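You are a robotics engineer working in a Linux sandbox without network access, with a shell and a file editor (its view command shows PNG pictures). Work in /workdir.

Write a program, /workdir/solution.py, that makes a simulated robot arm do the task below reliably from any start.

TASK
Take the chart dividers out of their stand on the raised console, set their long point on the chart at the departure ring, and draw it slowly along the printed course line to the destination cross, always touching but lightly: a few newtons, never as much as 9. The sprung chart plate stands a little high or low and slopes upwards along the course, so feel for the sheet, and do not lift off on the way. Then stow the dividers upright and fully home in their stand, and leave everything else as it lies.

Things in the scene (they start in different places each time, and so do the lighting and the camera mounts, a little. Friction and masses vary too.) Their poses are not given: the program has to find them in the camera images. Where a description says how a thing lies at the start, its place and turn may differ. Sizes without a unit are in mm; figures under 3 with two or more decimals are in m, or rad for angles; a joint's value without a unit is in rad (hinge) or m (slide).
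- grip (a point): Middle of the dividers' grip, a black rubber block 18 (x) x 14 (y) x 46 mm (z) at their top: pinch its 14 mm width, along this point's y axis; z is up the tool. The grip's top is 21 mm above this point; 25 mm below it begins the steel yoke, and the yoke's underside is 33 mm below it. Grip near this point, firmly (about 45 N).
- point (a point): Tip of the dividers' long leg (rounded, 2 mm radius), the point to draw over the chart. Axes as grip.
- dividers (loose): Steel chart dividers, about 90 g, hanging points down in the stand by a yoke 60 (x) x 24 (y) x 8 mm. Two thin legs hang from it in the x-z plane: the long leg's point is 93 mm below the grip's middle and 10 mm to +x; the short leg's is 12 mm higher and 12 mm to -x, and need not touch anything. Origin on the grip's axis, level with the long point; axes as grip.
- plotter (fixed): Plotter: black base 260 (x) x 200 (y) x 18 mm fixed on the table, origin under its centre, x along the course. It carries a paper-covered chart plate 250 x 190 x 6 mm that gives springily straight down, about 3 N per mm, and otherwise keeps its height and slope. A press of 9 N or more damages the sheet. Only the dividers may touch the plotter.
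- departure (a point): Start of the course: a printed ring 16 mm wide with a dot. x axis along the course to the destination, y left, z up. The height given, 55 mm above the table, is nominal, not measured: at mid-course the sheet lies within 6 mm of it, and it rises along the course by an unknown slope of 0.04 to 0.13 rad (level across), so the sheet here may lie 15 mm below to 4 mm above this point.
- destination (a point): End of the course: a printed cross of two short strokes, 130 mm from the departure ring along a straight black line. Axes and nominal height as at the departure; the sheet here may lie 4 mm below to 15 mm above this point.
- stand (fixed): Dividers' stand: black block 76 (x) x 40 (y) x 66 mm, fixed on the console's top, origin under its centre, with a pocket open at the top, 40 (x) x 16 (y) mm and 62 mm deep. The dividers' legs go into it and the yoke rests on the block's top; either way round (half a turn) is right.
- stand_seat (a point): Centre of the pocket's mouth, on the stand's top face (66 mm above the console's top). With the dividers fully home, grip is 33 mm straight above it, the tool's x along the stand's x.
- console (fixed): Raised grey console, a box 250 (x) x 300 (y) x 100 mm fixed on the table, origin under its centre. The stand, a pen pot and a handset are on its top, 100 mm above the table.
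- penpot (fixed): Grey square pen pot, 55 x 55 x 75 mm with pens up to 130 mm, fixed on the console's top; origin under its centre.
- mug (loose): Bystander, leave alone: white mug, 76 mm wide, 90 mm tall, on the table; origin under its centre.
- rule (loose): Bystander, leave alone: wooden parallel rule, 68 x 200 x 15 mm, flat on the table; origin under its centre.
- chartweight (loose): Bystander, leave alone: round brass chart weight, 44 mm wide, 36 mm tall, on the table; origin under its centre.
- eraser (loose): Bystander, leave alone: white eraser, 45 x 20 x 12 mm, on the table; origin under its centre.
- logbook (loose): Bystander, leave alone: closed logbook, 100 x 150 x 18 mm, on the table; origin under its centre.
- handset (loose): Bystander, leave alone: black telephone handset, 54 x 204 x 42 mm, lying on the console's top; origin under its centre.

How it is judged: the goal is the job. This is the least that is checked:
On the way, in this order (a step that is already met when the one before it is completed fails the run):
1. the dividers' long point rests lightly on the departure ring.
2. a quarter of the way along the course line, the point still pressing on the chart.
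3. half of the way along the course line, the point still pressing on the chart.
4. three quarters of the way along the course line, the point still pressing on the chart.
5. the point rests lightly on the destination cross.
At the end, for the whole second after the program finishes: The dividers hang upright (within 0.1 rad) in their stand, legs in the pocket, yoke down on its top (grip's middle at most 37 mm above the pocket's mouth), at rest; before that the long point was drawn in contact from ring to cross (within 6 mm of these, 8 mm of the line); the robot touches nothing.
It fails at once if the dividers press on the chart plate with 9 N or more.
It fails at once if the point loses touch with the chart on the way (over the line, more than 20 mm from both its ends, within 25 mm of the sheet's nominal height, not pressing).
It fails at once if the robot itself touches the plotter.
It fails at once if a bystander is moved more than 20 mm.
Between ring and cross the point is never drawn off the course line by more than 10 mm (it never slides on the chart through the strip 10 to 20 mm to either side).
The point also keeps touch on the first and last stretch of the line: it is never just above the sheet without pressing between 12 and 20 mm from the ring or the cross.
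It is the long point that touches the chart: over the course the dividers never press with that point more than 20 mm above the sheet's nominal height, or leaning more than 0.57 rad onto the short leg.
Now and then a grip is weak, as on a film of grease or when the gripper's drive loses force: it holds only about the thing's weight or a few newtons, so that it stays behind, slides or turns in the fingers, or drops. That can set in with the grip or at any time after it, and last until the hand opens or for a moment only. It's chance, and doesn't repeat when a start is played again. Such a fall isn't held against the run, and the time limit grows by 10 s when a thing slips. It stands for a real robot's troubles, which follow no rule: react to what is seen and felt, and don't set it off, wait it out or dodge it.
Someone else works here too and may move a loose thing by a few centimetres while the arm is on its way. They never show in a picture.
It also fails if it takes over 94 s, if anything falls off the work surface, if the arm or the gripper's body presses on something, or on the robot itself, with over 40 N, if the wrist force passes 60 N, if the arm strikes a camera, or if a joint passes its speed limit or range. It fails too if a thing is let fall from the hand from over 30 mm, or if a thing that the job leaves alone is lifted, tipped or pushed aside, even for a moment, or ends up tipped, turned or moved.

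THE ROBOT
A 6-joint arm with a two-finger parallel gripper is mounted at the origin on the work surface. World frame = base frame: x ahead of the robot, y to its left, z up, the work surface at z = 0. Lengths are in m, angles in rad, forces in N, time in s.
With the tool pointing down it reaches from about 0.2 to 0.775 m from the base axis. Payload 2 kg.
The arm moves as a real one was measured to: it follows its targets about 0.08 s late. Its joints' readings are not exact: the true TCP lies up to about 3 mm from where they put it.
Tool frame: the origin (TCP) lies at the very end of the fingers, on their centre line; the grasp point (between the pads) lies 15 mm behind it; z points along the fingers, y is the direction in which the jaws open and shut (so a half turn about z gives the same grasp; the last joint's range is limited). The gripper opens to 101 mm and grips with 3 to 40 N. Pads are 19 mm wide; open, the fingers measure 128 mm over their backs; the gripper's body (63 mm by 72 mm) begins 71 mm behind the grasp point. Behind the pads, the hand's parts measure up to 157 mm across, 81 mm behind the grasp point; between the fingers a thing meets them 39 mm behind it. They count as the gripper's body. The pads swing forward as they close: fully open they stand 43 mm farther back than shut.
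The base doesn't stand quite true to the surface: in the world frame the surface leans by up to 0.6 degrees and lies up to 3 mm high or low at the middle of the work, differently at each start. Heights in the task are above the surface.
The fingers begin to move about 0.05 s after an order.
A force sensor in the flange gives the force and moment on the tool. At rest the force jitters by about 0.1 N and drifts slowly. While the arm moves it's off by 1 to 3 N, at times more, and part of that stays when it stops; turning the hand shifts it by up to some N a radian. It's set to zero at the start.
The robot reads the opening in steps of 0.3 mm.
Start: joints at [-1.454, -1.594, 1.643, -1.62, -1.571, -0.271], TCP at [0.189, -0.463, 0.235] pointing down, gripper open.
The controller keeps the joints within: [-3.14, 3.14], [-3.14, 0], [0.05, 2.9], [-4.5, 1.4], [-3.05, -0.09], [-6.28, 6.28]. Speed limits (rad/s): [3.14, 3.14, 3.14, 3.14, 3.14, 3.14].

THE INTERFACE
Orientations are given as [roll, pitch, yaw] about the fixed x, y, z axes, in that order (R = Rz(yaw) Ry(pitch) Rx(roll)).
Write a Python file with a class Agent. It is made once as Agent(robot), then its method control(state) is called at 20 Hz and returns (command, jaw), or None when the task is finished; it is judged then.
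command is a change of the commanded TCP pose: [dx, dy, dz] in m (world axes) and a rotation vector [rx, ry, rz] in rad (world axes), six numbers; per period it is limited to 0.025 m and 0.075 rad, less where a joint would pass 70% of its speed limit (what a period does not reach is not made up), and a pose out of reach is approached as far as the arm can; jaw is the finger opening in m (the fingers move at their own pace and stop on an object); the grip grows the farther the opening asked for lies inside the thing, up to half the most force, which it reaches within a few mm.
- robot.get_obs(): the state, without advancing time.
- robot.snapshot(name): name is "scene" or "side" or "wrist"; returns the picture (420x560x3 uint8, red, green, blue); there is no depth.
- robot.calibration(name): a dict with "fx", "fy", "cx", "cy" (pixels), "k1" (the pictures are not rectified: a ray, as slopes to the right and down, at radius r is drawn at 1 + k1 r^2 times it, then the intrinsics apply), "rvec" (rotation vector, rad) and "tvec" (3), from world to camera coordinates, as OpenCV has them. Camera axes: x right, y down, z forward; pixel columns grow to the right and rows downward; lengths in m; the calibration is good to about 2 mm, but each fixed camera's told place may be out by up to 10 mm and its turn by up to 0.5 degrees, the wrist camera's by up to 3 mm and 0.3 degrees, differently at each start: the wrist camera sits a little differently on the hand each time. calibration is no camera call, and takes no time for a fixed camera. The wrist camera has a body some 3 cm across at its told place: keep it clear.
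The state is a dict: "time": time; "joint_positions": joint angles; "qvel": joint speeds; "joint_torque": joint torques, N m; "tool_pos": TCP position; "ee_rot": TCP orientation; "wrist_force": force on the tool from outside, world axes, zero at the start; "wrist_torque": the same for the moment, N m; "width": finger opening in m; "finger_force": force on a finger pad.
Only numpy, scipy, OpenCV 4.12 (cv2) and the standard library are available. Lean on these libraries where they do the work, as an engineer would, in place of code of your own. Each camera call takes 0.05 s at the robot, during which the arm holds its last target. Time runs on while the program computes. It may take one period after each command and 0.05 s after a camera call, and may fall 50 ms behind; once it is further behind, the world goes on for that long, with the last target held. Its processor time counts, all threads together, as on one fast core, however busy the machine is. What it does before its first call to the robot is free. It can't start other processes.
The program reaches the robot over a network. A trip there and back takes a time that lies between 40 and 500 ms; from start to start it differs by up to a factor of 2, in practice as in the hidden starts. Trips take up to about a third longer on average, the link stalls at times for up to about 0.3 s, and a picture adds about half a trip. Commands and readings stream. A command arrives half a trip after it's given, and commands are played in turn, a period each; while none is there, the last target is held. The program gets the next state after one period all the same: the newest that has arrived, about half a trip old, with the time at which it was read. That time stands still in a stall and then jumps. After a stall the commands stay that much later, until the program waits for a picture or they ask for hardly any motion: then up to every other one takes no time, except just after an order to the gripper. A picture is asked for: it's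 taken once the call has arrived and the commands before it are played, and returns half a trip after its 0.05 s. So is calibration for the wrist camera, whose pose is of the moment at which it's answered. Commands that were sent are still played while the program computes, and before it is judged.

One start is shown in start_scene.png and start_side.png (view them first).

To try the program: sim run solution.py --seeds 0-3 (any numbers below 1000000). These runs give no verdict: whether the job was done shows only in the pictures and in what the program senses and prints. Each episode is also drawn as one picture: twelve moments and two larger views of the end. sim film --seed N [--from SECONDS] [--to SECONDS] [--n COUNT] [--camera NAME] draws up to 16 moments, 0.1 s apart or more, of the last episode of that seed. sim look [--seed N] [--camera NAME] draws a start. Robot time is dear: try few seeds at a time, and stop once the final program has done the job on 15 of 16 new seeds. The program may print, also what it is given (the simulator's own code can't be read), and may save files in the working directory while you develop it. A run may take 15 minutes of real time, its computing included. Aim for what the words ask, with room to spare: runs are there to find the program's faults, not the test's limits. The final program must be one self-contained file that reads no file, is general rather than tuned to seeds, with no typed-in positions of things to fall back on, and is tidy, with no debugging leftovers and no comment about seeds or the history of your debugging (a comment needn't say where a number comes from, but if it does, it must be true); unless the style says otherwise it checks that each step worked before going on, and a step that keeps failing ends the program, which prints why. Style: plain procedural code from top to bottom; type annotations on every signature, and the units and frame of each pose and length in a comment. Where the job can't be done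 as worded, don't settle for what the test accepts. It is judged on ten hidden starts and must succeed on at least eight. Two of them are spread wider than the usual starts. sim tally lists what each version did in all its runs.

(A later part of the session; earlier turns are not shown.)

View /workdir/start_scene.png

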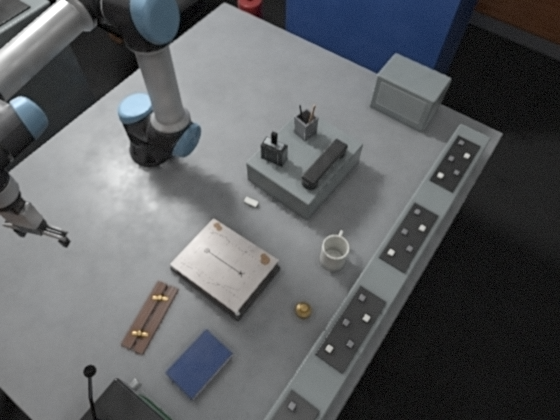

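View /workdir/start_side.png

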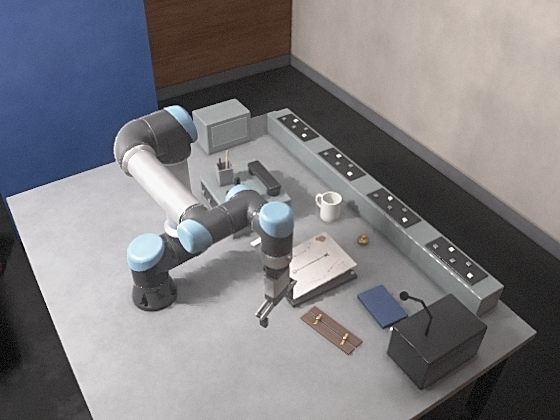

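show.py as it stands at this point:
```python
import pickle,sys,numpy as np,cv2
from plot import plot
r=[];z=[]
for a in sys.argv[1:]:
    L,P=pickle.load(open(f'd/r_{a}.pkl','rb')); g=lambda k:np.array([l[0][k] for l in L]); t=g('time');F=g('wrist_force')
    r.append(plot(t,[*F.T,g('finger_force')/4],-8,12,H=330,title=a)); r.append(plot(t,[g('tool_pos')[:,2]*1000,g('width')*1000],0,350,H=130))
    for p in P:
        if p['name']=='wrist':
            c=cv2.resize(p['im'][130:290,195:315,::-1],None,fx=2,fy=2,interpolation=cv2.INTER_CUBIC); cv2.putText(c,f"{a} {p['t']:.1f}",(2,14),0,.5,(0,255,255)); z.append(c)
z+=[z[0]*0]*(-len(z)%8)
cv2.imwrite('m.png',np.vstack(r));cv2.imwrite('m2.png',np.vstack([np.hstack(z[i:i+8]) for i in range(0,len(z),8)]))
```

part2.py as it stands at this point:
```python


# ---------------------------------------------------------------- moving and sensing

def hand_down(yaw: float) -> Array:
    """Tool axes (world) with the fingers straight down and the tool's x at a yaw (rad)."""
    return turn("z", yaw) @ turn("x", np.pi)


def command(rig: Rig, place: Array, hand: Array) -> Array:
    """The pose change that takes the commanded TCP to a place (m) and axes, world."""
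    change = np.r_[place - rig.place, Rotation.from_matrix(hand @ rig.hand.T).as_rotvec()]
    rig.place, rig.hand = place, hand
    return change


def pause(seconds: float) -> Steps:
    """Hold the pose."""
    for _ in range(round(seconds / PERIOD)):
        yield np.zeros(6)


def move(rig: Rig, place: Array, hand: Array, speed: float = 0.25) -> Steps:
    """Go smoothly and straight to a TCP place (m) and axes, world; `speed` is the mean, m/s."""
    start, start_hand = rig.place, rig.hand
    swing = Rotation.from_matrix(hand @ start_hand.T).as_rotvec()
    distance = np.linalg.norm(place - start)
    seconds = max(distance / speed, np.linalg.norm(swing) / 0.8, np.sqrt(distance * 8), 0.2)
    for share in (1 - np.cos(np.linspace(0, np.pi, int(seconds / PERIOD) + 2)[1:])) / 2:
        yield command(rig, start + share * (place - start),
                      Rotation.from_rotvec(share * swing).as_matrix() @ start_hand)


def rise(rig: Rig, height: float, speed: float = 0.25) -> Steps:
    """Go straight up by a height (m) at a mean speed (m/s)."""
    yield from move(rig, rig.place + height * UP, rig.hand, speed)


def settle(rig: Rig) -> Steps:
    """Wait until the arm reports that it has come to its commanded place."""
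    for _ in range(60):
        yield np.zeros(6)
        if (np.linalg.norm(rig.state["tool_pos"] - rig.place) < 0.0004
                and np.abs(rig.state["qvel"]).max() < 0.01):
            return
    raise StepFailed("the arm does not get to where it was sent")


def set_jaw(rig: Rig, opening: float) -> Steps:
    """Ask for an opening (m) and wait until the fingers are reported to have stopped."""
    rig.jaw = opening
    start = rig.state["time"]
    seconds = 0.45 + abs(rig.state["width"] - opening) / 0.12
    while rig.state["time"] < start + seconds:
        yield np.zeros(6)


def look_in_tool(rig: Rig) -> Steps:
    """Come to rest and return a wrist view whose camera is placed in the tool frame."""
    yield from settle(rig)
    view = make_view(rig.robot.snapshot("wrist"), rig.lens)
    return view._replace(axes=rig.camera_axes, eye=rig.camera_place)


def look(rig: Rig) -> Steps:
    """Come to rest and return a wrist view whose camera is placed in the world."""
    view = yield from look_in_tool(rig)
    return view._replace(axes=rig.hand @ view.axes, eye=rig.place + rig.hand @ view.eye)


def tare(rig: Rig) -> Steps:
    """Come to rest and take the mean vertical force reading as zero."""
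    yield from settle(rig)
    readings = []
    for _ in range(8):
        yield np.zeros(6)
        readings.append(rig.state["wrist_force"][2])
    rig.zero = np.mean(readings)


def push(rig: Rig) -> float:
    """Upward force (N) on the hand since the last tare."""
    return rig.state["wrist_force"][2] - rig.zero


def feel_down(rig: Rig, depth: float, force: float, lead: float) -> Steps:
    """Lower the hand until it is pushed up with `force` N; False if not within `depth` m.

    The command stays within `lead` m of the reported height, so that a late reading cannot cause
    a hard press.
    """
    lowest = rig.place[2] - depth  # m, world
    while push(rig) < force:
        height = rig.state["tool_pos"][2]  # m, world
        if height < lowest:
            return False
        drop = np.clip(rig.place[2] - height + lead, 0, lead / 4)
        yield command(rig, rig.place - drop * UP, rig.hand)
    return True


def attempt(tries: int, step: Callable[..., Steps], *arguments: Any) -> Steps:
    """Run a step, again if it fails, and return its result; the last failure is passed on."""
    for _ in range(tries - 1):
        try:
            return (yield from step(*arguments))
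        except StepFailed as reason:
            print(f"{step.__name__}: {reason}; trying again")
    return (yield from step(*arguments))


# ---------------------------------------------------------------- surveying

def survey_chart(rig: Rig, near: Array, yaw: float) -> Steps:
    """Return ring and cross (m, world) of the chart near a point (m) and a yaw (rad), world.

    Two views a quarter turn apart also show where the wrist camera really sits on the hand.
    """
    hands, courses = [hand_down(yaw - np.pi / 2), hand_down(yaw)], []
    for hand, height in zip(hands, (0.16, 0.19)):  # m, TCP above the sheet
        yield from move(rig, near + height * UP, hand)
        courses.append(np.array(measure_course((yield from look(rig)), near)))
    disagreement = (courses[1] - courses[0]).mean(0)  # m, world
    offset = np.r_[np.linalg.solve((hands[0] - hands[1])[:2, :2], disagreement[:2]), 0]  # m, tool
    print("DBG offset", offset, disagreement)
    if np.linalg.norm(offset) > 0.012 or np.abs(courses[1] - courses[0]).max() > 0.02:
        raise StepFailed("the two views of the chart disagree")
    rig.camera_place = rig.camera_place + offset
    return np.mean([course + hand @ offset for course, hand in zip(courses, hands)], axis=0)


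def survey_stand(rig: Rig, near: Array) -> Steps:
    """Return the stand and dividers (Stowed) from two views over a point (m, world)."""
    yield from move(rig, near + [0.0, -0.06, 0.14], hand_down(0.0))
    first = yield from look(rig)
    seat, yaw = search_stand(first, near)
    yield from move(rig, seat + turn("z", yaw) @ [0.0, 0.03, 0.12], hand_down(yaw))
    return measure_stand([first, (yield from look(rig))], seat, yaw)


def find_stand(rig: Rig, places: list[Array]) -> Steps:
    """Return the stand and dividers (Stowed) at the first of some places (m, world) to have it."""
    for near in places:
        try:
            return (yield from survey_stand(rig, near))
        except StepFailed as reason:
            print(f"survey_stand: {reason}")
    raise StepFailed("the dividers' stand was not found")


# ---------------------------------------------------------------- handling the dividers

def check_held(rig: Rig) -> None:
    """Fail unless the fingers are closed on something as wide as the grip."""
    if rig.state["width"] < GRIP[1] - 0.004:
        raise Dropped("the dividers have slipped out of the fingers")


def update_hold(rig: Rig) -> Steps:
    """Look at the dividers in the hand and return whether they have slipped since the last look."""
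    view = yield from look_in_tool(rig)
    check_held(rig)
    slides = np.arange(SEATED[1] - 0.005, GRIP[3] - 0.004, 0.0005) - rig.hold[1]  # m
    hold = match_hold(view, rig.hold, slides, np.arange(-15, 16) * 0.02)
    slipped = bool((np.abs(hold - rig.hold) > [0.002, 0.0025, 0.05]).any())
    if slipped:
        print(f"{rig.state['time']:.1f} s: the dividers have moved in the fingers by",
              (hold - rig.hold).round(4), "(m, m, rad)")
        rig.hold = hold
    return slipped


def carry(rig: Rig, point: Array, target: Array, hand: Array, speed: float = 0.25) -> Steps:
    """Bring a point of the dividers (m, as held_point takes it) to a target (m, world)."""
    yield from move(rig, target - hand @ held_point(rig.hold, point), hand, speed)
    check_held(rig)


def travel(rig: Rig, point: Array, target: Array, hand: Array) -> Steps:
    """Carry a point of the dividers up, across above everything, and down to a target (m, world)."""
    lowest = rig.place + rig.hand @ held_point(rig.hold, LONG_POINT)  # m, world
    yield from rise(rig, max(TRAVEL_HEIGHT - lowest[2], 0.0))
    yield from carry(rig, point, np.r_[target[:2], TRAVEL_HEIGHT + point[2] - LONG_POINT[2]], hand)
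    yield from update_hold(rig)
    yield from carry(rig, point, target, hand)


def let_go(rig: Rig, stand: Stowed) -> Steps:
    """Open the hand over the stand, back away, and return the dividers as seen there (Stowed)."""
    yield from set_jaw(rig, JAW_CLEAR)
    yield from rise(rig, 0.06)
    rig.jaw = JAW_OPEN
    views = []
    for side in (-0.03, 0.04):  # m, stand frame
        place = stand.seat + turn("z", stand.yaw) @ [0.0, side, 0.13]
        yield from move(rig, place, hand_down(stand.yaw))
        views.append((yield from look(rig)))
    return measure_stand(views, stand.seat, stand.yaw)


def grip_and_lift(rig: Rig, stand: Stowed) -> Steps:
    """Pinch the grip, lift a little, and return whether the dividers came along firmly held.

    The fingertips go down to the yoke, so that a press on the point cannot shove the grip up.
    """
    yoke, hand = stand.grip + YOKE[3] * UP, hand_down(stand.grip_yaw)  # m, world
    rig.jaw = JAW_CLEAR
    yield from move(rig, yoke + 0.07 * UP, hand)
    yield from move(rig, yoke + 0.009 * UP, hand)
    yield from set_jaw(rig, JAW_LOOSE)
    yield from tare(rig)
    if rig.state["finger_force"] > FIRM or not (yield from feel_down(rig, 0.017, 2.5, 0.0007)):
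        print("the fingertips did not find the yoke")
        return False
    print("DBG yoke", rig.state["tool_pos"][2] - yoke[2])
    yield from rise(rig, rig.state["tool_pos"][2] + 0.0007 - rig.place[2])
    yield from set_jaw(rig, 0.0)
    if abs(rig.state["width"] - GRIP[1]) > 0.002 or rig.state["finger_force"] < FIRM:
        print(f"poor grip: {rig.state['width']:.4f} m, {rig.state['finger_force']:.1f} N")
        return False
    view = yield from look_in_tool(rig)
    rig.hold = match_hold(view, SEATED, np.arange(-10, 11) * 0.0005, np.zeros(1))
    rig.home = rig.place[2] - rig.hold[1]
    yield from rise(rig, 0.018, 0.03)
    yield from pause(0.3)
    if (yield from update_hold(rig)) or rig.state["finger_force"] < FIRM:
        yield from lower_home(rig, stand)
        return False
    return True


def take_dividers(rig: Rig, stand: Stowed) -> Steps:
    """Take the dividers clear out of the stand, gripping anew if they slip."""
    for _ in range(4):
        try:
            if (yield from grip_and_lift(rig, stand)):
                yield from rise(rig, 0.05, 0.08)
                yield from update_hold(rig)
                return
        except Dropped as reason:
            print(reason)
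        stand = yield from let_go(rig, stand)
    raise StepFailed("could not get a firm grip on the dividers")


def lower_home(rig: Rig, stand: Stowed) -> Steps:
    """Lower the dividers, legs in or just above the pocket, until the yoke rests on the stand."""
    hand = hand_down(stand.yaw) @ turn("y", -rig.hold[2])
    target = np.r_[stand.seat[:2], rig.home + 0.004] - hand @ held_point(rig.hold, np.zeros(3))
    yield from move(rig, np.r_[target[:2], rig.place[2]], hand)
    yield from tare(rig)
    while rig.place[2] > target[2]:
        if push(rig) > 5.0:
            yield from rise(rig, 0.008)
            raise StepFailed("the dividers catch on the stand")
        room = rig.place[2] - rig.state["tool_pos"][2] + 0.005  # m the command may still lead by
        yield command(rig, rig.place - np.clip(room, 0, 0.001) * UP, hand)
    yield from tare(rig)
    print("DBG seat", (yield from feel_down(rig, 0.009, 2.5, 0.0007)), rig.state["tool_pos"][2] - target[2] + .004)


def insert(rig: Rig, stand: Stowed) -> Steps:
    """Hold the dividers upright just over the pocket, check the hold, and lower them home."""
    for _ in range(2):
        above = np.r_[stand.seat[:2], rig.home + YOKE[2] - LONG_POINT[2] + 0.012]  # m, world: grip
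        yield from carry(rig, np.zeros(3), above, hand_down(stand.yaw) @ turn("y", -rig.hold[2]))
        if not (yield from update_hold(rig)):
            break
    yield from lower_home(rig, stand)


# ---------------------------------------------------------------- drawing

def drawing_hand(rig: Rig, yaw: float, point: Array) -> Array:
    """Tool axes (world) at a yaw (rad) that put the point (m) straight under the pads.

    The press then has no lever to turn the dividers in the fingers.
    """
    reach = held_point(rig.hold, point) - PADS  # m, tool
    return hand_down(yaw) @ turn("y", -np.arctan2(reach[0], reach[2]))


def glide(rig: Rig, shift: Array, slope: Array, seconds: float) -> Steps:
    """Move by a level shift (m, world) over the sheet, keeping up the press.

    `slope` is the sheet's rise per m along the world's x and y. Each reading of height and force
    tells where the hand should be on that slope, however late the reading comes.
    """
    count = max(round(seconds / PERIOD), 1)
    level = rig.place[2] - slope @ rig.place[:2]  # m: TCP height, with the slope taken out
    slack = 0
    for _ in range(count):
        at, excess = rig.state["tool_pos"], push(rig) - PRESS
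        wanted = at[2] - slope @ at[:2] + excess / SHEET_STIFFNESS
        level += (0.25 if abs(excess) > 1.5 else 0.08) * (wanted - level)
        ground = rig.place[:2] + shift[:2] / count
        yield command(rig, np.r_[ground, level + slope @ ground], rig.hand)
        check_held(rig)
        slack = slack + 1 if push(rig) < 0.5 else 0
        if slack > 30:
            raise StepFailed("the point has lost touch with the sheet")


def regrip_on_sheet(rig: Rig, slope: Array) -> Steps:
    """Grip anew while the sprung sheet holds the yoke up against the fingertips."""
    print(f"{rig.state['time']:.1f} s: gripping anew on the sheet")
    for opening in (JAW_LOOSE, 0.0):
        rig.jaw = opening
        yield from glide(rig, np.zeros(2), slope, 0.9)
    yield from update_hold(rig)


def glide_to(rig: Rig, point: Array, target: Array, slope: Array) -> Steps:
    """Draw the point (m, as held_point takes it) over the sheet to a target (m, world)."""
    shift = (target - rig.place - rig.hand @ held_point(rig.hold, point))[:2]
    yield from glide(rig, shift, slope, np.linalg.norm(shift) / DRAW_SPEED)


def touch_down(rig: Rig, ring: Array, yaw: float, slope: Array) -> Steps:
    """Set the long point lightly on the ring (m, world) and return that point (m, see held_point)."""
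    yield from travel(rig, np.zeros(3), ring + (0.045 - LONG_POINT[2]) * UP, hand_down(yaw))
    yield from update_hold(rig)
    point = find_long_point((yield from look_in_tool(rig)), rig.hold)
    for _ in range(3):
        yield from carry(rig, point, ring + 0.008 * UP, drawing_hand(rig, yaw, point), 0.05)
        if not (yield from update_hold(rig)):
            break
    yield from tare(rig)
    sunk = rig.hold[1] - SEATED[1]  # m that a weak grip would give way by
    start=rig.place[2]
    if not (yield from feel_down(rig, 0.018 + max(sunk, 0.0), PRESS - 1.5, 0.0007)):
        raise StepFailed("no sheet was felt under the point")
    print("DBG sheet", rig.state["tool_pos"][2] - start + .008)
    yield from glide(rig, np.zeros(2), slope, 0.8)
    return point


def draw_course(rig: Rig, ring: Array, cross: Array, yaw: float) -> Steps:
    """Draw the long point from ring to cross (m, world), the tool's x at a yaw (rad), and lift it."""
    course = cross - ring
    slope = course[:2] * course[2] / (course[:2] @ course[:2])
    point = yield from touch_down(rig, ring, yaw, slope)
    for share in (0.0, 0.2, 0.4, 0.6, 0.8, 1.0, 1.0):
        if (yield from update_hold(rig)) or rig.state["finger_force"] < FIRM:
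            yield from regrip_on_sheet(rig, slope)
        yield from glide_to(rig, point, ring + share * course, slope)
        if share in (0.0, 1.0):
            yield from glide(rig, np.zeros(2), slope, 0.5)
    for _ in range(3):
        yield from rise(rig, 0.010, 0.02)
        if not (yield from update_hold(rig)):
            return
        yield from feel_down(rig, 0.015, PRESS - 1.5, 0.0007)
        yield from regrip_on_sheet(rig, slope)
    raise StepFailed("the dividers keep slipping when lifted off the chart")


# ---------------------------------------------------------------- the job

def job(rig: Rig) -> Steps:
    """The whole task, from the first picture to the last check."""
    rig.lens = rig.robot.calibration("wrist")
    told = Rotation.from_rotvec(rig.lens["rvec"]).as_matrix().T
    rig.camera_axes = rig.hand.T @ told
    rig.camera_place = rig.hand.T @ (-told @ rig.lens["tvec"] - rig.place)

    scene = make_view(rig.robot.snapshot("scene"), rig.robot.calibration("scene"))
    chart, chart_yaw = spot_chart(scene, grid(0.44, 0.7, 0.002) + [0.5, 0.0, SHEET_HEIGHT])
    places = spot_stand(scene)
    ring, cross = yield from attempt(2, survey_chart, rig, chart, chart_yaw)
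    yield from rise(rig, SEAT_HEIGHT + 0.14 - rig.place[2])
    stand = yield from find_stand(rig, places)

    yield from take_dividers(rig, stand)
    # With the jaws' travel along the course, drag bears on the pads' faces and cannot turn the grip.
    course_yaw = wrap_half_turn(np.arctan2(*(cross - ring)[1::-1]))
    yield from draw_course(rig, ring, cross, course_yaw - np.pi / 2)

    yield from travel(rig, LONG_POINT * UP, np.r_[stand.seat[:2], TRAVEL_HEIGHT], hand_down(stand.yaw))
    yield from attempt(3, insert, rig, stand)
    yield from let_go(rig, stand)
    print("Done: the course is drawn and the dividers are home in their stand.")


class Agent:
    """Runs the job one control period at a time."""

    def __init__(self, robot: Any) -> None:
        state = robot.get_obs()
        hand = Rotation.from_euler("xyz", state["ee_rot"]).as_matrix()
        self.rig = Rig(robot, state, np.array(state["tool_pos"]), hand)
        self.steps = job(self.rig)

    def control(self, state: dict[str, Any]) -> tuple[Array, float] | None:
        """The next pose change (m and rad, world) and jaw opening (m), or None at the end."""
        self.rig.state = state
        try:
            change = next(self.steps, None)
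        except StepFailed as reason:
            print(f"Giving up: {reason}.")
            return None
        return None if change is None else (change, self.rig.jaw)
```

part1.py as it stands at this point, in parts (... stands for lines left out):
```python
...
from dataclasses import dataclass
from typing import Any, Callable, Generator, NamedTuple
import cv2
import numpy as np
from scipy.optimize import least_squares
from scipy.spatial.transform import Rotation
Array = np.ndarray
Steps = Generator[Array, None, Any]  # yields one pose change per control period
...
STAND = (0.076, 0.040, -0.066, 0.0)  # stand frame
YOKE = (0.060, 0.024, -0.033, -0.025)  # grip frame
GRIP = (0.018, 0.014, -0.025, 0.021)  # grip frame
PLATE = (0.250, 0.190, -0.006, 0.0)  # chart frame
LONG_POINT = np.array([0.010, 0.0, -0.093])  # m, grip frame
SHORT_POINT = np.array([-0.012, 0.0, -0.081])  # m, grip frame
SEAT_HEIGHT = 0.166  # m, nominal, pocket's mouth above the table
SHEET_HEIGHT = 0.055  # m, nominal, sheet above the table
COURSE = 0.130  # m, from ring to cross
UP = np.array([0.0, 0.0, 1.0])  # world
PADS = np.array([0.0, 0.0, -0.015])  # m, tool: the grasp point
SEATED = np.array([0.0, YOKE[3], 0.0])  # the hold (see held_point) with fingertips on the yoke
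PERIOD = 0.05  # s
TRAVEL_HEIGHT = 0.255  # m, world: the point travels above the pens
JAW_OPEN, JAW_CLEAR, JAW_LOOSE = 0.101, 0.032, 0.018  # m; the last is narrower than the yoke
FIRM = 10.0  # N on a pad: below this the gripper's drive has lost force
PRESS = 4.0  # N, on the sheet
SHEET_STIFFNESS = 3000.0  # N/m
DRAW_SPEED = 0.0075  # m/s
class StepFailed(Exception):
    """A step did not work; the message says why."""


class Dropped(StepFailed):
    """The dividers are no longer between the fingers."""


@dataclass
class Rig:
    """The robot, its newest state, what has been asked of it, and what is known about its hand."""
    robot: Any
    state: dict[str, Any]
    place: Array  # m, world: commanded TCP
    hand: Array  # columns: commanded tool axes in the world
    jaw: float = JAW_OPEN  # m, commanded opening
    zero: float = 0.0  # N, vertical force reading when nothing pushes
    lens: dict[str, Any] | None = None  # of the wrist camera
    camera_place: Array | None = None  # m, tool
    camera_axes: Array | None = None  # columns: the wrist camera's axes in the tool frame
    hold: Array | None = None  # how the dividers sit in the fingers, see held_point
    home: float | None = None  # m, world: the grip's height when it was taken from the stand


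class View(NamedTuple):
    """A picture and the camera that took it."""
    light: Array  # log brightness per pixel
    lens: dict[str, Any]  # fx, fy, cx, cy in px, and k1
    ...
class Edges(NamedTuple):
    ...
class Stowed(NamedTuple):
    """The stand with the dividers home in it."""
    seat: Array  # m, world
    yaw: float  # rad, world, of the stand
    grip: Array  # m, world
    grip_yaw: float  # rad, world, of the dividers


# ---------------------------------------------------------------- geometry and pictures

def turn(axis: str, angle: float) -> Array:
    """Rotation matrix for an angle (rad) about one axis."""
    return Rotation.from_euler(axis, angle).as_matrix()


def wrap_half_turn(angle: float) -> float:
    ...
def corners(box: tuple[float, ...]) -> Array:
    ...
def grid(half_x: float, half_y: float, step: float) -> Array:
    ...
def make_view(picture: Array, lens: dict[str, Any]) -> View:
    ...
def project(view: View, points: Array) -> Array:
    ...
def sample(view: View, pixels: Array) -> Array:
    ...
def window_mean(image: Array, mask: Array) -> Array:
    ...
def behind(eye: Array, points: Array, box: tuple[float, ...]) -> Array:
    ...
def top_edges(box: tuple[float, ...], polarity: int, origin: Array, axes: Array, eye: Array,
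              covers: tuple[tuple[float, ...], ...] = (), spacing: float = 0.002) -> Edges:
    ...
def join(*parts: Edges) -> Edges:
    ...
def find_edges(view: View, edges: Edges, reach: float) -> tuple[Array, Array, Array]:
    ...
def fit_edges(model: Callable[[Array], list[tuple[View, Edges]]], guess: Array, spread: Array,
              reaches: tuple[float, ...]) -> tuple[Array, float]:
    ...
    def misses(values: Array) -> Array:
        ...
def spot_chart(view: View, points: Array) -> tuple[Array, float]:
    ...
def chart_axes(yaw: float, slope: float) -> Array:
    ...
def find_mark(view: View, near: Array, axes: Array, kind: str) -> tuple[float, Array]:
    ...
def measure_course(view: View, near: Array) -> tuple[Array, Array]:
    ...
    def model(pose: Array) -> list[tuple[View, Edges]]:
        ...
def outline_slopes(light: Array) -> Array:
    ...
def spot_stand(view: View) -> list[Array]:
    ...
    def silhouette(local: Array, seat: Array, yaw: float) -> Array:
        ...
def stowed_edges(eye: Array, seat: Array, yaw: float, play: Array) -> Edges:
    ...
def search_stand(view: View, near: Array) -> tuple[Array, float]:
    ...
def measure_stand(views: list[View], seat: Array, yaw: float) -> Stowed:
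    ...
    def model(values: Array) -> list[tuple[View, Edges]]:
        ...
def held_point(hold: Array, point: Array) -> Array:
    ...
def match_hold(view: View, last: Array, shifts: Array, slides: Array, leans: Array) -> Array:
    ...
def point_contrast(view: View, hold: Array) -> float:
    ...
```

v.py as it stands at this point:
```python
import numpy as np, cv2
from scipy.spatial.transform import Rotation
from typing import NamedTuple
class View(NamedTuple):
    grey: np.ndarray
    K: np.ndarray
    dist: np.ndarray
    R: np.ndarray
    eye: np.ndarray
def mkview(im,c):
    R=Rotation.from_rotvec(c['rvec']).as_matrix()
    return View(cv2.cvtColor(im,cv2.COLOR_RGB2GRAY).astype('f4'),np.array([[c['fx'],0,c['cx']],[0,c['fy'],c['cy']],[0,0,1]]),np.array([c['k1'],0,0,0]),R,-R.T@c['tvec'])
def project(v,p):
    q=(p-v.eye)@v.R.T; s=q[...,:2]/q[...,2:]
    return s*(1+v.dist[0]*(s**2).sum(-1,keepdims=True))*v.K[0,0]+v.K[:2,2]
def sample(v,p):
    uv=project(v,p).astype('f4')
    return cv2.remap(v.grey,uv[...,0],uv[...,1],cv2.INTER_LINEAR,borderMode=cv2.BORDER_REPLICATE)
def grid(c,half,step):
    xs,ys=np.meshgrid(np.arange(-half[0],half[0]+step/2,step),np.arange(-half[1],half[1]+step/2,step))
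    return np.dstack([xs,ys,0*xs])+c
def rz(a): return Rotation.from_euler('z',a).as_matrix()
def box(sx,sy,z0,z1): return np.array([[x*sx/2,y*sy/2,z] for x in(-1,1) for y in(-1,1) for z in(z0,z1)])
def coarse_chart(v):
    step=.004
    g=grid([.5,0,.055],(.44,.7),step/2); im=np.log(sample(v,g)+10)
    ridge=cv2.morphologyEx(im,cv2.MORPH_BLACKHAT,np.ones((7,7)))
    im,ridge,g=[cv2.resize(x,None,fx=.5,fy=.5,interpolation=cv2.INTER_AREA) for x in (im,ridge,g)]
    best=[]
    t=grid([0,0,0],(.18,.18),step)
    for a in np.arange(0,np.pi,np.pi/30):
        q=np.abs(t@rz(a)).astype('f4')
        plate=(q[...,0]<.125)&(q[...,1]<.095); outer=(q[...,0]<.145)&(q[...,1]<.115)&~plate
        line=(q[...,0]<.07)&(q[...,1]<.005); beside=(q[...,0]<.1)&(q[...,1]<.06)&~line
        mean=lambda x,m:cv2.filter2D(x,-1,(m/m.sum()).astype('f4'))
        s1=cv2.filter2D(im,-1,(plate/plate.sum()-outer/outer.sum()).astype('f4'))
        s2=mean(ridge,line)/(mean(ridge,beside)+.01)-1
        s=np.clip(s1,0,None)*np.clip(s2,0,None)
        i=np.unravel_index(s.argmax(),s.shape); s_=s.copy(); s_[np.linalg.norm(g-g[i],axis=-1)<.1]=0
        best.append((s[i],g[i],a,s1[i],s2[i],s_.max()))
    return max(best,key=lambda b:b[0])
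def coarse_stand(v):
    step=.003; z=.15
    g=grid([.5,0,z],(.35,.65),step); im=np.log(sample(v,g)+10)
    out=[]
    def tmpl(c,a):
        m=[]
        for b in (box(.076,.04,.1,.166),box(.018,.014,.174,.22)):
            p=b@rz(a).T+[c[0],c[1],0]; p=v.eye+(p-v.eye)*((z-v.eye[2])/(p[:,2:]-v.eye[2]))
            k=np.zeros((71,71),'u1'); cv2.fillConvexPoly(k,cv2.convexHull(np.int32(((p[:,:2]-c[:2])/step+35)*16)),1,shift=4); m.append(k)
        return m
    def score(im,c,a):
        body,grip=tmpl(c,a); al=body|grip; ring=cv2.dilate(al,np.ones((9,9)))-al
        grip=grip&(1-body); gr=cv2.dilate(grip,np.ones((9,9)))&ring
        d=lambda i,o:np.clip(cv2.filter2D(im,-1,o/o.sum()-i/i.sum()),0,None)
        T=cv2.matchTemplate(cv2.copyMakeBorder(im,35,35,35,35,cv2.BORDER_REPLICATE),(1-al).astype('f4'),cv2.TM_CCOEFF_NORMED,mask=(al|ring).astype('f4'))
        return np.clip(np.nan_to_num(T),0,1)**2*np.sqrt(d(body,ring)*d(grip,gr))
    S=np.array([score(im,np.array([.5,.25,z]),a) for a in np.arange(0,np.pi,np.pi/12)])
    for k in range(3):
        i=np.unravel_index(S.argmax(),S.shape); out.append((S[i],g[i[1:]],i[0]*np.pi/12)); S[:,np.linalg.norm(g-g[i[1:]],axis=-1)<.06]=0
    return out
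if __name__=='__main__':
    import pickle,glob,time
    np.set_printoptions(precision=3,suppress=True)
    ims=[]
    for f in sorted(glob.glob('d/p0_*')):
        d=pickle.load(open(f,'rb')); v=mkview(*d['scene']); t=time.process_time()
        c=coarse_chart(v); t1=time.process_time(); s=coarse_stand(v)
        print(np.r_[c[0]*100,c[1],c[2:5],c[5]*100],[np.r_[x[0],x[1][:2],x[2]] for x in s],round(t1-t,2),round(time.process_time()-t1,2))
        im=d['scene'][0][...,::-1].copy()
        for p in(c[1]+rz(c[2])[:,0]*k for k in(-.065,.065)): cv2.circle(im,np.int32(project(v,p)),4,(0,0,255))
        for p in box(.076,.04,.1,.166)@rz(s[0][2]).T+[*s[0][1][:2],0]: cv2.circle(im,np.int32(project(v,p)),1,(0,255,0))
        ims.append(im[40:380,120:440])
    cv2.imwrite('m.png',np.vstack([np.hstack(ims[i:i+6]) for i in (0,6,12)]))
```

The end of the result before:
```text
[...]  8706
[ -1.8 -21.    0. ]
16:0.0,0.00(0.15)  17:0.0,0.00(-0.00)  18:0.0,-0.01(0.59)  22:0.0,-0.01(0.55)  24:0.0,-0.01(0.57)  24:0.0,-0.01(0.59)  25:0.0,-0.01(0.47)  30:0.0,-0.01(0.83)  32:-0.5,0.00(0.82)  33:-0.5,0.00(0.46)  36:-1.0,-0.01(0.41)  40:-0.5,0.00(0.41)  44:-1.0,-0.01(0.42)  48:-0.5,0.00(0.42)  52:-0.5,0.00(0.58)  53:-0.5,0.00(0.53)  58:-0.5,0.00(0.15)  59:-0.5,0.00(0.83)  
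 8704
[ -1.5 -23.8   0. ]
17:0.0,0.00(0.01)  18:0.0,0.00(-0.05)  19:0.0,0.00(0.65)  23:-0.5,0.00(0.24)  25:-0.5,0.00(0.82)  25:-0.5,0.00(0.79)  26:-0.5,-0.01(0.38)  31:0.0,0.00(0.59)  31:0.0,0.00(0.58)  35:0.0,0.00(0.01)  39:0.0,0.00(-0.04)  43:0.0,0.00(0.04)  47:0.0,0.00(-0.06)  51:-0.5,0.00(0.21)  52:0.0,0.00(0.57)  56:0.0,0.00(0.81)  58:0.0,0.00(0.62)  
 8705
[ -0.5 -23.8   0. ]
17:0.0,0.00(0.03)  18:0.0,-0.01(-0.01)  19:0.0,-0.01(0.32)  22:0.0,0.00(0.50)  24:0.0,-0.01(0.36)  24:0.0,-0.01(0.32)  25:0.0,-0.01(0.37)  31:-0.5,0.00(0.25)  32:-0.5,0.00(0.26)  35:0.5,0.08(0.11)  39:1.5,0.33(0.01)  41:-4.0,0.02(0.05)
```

```bash
cd /workdir; python3 - <<'E'
s=open('part2.py').read()
def sub(a,b):
    global s
    assert a in s,a
    s=s.replace(a,b)
def between(a,b,new):
    global s
    i=s.index(a);j=s.index(b,i); s=s[:i]+new+s[j:]
between('def update_hold','def carry','''def update_hold(rig: Rig) -> Steps:
    """Look at the dividers in the hand and return whether they have slipped since the last look."""
    rig.hold_view = yield from look_in_tool(rig)
    check_held(rig)
    slides = np.arange(SEATED[1] - 0.005, GRIP[3] - 0.004, 0.0005) - rig.hold[1]  # m
    hold = match_hold(rig.hold_view, rig.hold, np.zeros(1), slides, np.arange(-40, 41) * 0.01)
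    slipped = bool((np.abs(hold - rig.hold)[1:] > [0.002, 0.035]).any())
    if slipped:
        print(f"{rig.state['time']:.1f} s: the dividers slid {hold[1] - rig.hold[1]:.4f} m and "
              f"turned {hold[2] - rig.hold[2]:.2f} rad in the fingers")
        rig.hold = hold
    return slipped


''')
sub('''    yield from update_hold(rig)
    yield from carry(rig, point, target, hand)
''','''    yield from update_hold(rig)
''')
between('def travel','def let_go','''def travel(rig: Rig, target: Array, hand: Array) -> Steps:
    """Carry the dividers up, and across above everything, to over a target (m, world)."""
    below = LONG_POINT * UP  # m, grip frame: on the axis, level with the long point
    height = (rig.place + rig.hand @ held_point(rig.hold, below))[2]  # m, world
    yield from rise(rig, max(TRAVEL_HEIGHT - height, 0.0))
    yield from carry(rig, below, np.r_[target[:2], TRAVEL_HEIGHT], hand)
    yield from update_hold(rig)


''')
sub('''    rig.hold = match_hold(view, SEATED, np.arange(-10, 11) * 0.0005, np.zeros(1))
    rig.home = rig.place[2] - rig.hold[1]
''','''    offsets = np.arange(-24, 25) * 0.00025  # m
    rig.hold = match_hold(view, SEATED, offsets, offsets, np.zeros(1))
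    rig.home = rig.place[2] - rig.hold[1]
''')
between('def lower_home','# ---------------------------------------------------------------- drawing','''def upright_hand(rig: Rig, stand: Stowed) -> Array:
    """Tool axes (world) that hold the dividers upright and along the stand."""
    return hand_down(stand.yaw) @ turn("y", -rig.hold[2])


def above_home(rig: Rig) -> float:
    """How far (m) the grip is reported to be above its height in the stand."""
    return (rig.state["tool_pos"] + rig.hand @ held_point(rig.hold, np.zeros(3)))[2] - rig.home


def lower_home(rig: Rig) -> Steps:
    """Lower the dividers, legs in or just over the pocket, until the yoke rests on the stand."""
    yield from tare(rig)
    # Height above home (m) to get to, force (N) to stop at, and lead (m): carefully while the legs
    # enter the pocket, briskly inside it, and gently onto the stand.
    for height, force, lead in ((0.046, 4.0, 0.0015), (0.009, 4.0, 0.004), (-0.004, 3.0, 0.0008)):
        if (yield from feel_down(rig, above_home(rig) - height, force, lead)):
            break
    print("DBG seat", above_home(rig), push(rig))
    if above_home(rig) > 0.005:
        yield from rise(rig, 0.008)
        raise StepFailed("the dividers catch on the stand")


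def insert(rig: Rig, stand: Stowed) -> Steps:
    """Hold the dividers upright just over the pocket, check the hold, and lower them home."""
    above = np.r_[stand.seat[:2], rig.home + YOKE[2] - LONG_POINT[2] + 0.006]  # m, world: the grip
    for _ in range(2):
        yield from carry(rig, np.zeros(3), above, upright_hand(rig, stand))
        if not (yield from update_hold(rig)):
            break
    yield from lower_home(rig)


''')
sub("        yield from lower_home(rig, stand)\n","        yield from lower_home(rig)\n")
sub("    lowest = rig.place[2] - depth  # m, world","    lowest = rig.state[\"tool_pos\"][2] - depth  # m, world")
between('def touch_down','    for _ in range(3):\n        yield from carry(rig, point, ring','''def find_long_point(rig: Rig, ring: Array, yaw: float) -> Steps:
    """Carry the dividers from the stand to over the ring (m, world), the tool's x at a yaw (rad).

    Returns their long point (m, as held_point takes it). Steel may match one background, so the
    leg is looked for both against the dark pocket and against the paper beside the ring.
    """
    against_pocket = point_contrast(rig.hold_view, rig.hold)
    yield from travel(rig, ring, hand_down(yaw))
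    yield from carry(rig, LONG_POINT, ring + 0.055 * UP, hand_down(yaw))
    yield from update_hold(rig)
    against_paper = point_contrast(rig.hold_view, rig.hold)
    print("DBG point", against_pocket, against_paper)
    return LONG_POINT if max(against_pocket, against_paper) > 0.12 else LONG_POINT * [-1, 1, 1]


def touch_down(rig: Rig, point: Array, ring: Array, yaw: float, slope: Array) -> Steps:
    """Set the point (m, as held_point takes it) lightly on the ring (m, world)."""
''')
sub("ring + 0.008 * UP","ring + 0.007 * UP");sub("start + .008","start + .007")
sub('''slope, 0.8)
    return point
''','''slope, 0.8)
''')
sub("    point = yield from touch_down(rig, ring, yaw, slope)\n","    point = yield from find_long_point(rig, ring, yaw)\n    yield from touch_down(rig, point, ring, yaw, slope)\n")
sub("travel(rig, LONG_POINT * UP, np.r_[stand.seat[:2], TRAVEL_HEIGHT], hand_down(stand.yaw))","travel(rig, stand.seat, upright_hand(rig, stand))")
open('part2.py','w').write(s)
s=open('part1.py').read()
sub("    home: float","    hold_view: View | None = None  # the newest view of that, in the tool frame\n    home: float")
i=s.index('@dataclass');j=s.index('class View(');blk=s[i:j]; s=s[:i]+s[j:]
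sub('# ---------------------------------------------------------------- geometry',blk+'# ---------------------------------------------------------------- geometry')
open('part1.py','w').write(s)
E
cat > flip.py <<'E'

_fs=find_stand
def find_stand(rig,places):
    s=yield from _fs(rig,places)
    yield from move(rig,rig.place,hand_down(s.yaw-1.6))
    yield from move(rig,rig.place,hand_down(s.yaw-np.pi))
    return s._replace(yaw=s.yaw-np.pi,grip_yaw=s.grip_yaw-np.pi)
E
cat part1.py part2.py logger.py > dev.py; cat part1.py part2.py flip.py logger.py > devf.py
F='grep -v -e DBG.hold -e DBG.chart -e DBG.search -e drawn, -e printed:'
sim run dev.py --seeds 7-10 | $F; sim run devf.py --seeds 11-12 | $F
```

```text
seed 7: ran (68.6 s, 1.87 s of it while the program computed)
  peaks (forces smoothed over 0.04 s; joint_speed as a share of its limit): {'wrist_N': 8.93, 'joint_speed': 0.43}
    DBG offset [ 5.66551754e-05 -6.45318178e-05  0.00000000e+00] [-2.99577083e-05 -1.17689696e-04 -1.23020146e-04]
    DBG stand [ 4.512e-01  1.216e-01  1.664e-01 -6.670e-02 -6.000e-04  1.000e-04
      7.900e-03  2.000e-04] 0.9778869778869779
    DBG yoke 0.0011232784176774813
    DBG point 0.3153061866760254 0.41271034876505563
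    DBG sheet -0.004239492104072907
    DBG seat 0.0001436950865533193 5.570454041851168
    DBG stand [ 4.511e-01  1.215e-01  1.663e-01 -6.550e-02  1.600e-03  1.000e-04
     -2.000e-03  2.000e-04] 0.9629629629629629
    Done: the course is drawn and the dividers are home in their stand.
    log 15021
seed 8: ran (67.91 s, 1.75 s of it while the program computed)
  peaks (forces smoothed over 0.04 s; joint_speed as a share of its limit): {'wrist_N': 6.18, 'joint_speed': 0.39}
    DBG offset [ 0.00039227 -0.00038379  0.        ] [ 0.00023175 -0.0007407  -0.00037308]
    DBG stand [ 4.880e-01  4.005e-01  1.646e-01 -3.191e-01 -4.000e-04  3.000e-04
      4.000e-04  2.000e-04] 0.9724310776942355
    DBG yoke 0.0011960419475861295
    DBG point -0.03508957227071141 0.2905996640523272
    DBG sheet -0.0031418893290628335
    DBG seat 6.927410012694257e-05 4.350673165865016
    DBG stand [ 4.879e-01  4.004e-01  1.642e-01 -3.187e-01  1.300e-03  5.000e-04
     -3.100e-03  1.000e-04] 0.9791666666666666
    Done: the course is drawn and the dividers are home in their stand.
    log 15023
seed 9: ran (66.68 s, 1.78 s of it while the program computed)
  peaks (forces smoothed over 0.04 s; joint_speed as a share of its limit): {'wrist_N': 6.95, 'joint_speed': 0.39}
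    DBG offset [-0.0014072  -0.00216505  0.        ] [ 3.63159788e-03  3.83125091e-04 -1.81069384e-05]
    DBG stand [ 4.296e-01  1.489e-01  1.643e-01  3.085e-01 -3.000e-04  2.000e-04
     -8.600e-03  3.000e-04] 0.9533169533169533
    DBG yoke 0.0002952773802971653
    DBG point 0.1369613806406651 0.305326620737711
    DBG sheet -0.0025796530682765722
    DBG seat 0.00012723205245906977 3.113193262518665
    DBG stand [ 4.295e-01  1.490e-01  1.648e-01  3.091e-01  1.900e-03 -2.000e-04
     -1.100e-03  3.000e-04] 0.9398148148148148
    Done: the course is drawn and the dividers are home in their stand.
    log 15025
seed 10: ran (67.72 s, 1.81 s of it while the program computed)
  peaks (forces smoothed over 0.04 s; joint_speed as a share of its limit): {'wrist_N': 6.11, 'joint_speed': 0.42}
    DBG offset [0.00140441 0.00162381 0.        ] [-0.00281221  0.00114444 -0.00020841]
    DBG stand [ 5.695e-01  2.143e-01  1.650e-01  3.881e-01 -4.000e-04 -1.000e-04
      7.700e-03  2.000e-04] 0.9665871121718377
    DBG yoke 0.003183430792884967
    17.6 s: the dividers slid 0.0053 m and turned -0.02 rad in the fingers
    DBG point 0.44764232635498 0.36183834075927734
    DBG sheet -0.0020238175415933984
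    DBG seat 0.0005944857154573935 3.525674407249589
    DBG stand [ 5.695e-01  2.142e-01  1.652e-01  3.885e-01  8.000e-04 -3.000e-04
      4.100e-03  2.000e-04] 0.9676674364896074
    Done: the course is drawn and the dividers are home in their stand.
    log 15031
4 run
seed 11: ran (79.68 s, 1.88 s of it while the program computed)
  peaks (forces smoothed over 0.04 s; joint_speed as a share of its limit): {'wrist_N': 7.1, 'joint_speed': 0.61}
    DBG offset [ 0.00200553 -0.00266244  0.        ] [-0.00129852 -0.00453159 -0.00035514]
    DBG stand [ 4.712e-01  2.342e-01  1.593e-01 -1.915e-01 -5.000e-04  2.000e-04
      4.100e-03  3.000e-04] 0.9653465346534653
    DBG yoke 0.002630166860055544
    poor grip: 0.0139 m, 2.6 N
    DBG stand [ 4.718e-01  2.335e-01  1.592e-01 -3.335e+00  1.300e-03 -5.000e-04
      8.700e-03  2.000e-04] 0.9740566037735849
    DBG yoke 0.0027382131653679587
    DBG point 0.0014514923095703125 0.007695039113363222
    DBG sheet -0.0028353580912466236
    DBG seat 6.488046472730158e-05 4.293943528609681
    DBG stand [ 4.719e-01  2.335e-01  1.591e-01 -3.335e+00  1.400e-03 -1.000e-04
     -2.000e-03  2.000e-04] 0.9764705882352941
    Done: the course is drawn and the dividers are home in their stand.
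    log 21337
seed 12: ran (72.46 s, 1.73 s of it while the program computed)
  peaks (forces smoothed over 0.04 s; joint_speed as a share of its limit): {'wrist_N': 7.3, 'joint_speed': 0.61}
    DBG offset [-1.62408167e-03 -8.17600828e-05  0.00000000e+00] [0.00209896 0.0009397  0.0001701 ]
    DBG stand [ 3.995e-01  4.401e-01  1.655e-01 -1.401e-01 -6.000e-04 -0.000e+00
     -1.120e-02  3.000e-04] 0.9473684210526315
    DBG yoke -0.001165679002437664
    DBG point 0.040925582249959014 0.0027259190877275685
    DBG sheet -0.0035532471043874586
    DBG seat 9.507420122409349e-05 4.782032993868266
    DBG stand [ 3.9840e-01  4.4010e-01  1.6390e-01 -3.2783e+00  1.0000e-04 -2.0000e-04
      4.0000e-04  0.0000e+00] 0.9652777777777778
    Done: the course is drawn and the dividers are home in their stand.
    log 21338
2 run
```

```bash
cd /workdir; python3 show.py 15031 21337; cp m.png m3.png; python3 show.py 15031 21337 15023;  python3 -c "
import cv2;m=cv2.imread('m2.png');print(m.shape);cv2.imwrite('m2.png',cv2.resize(m,None,fx=.75,fy=.75))"
```

View /workdir/m3.png

View /workdir/m2.png

```text
(2880, 1920, 3)
```

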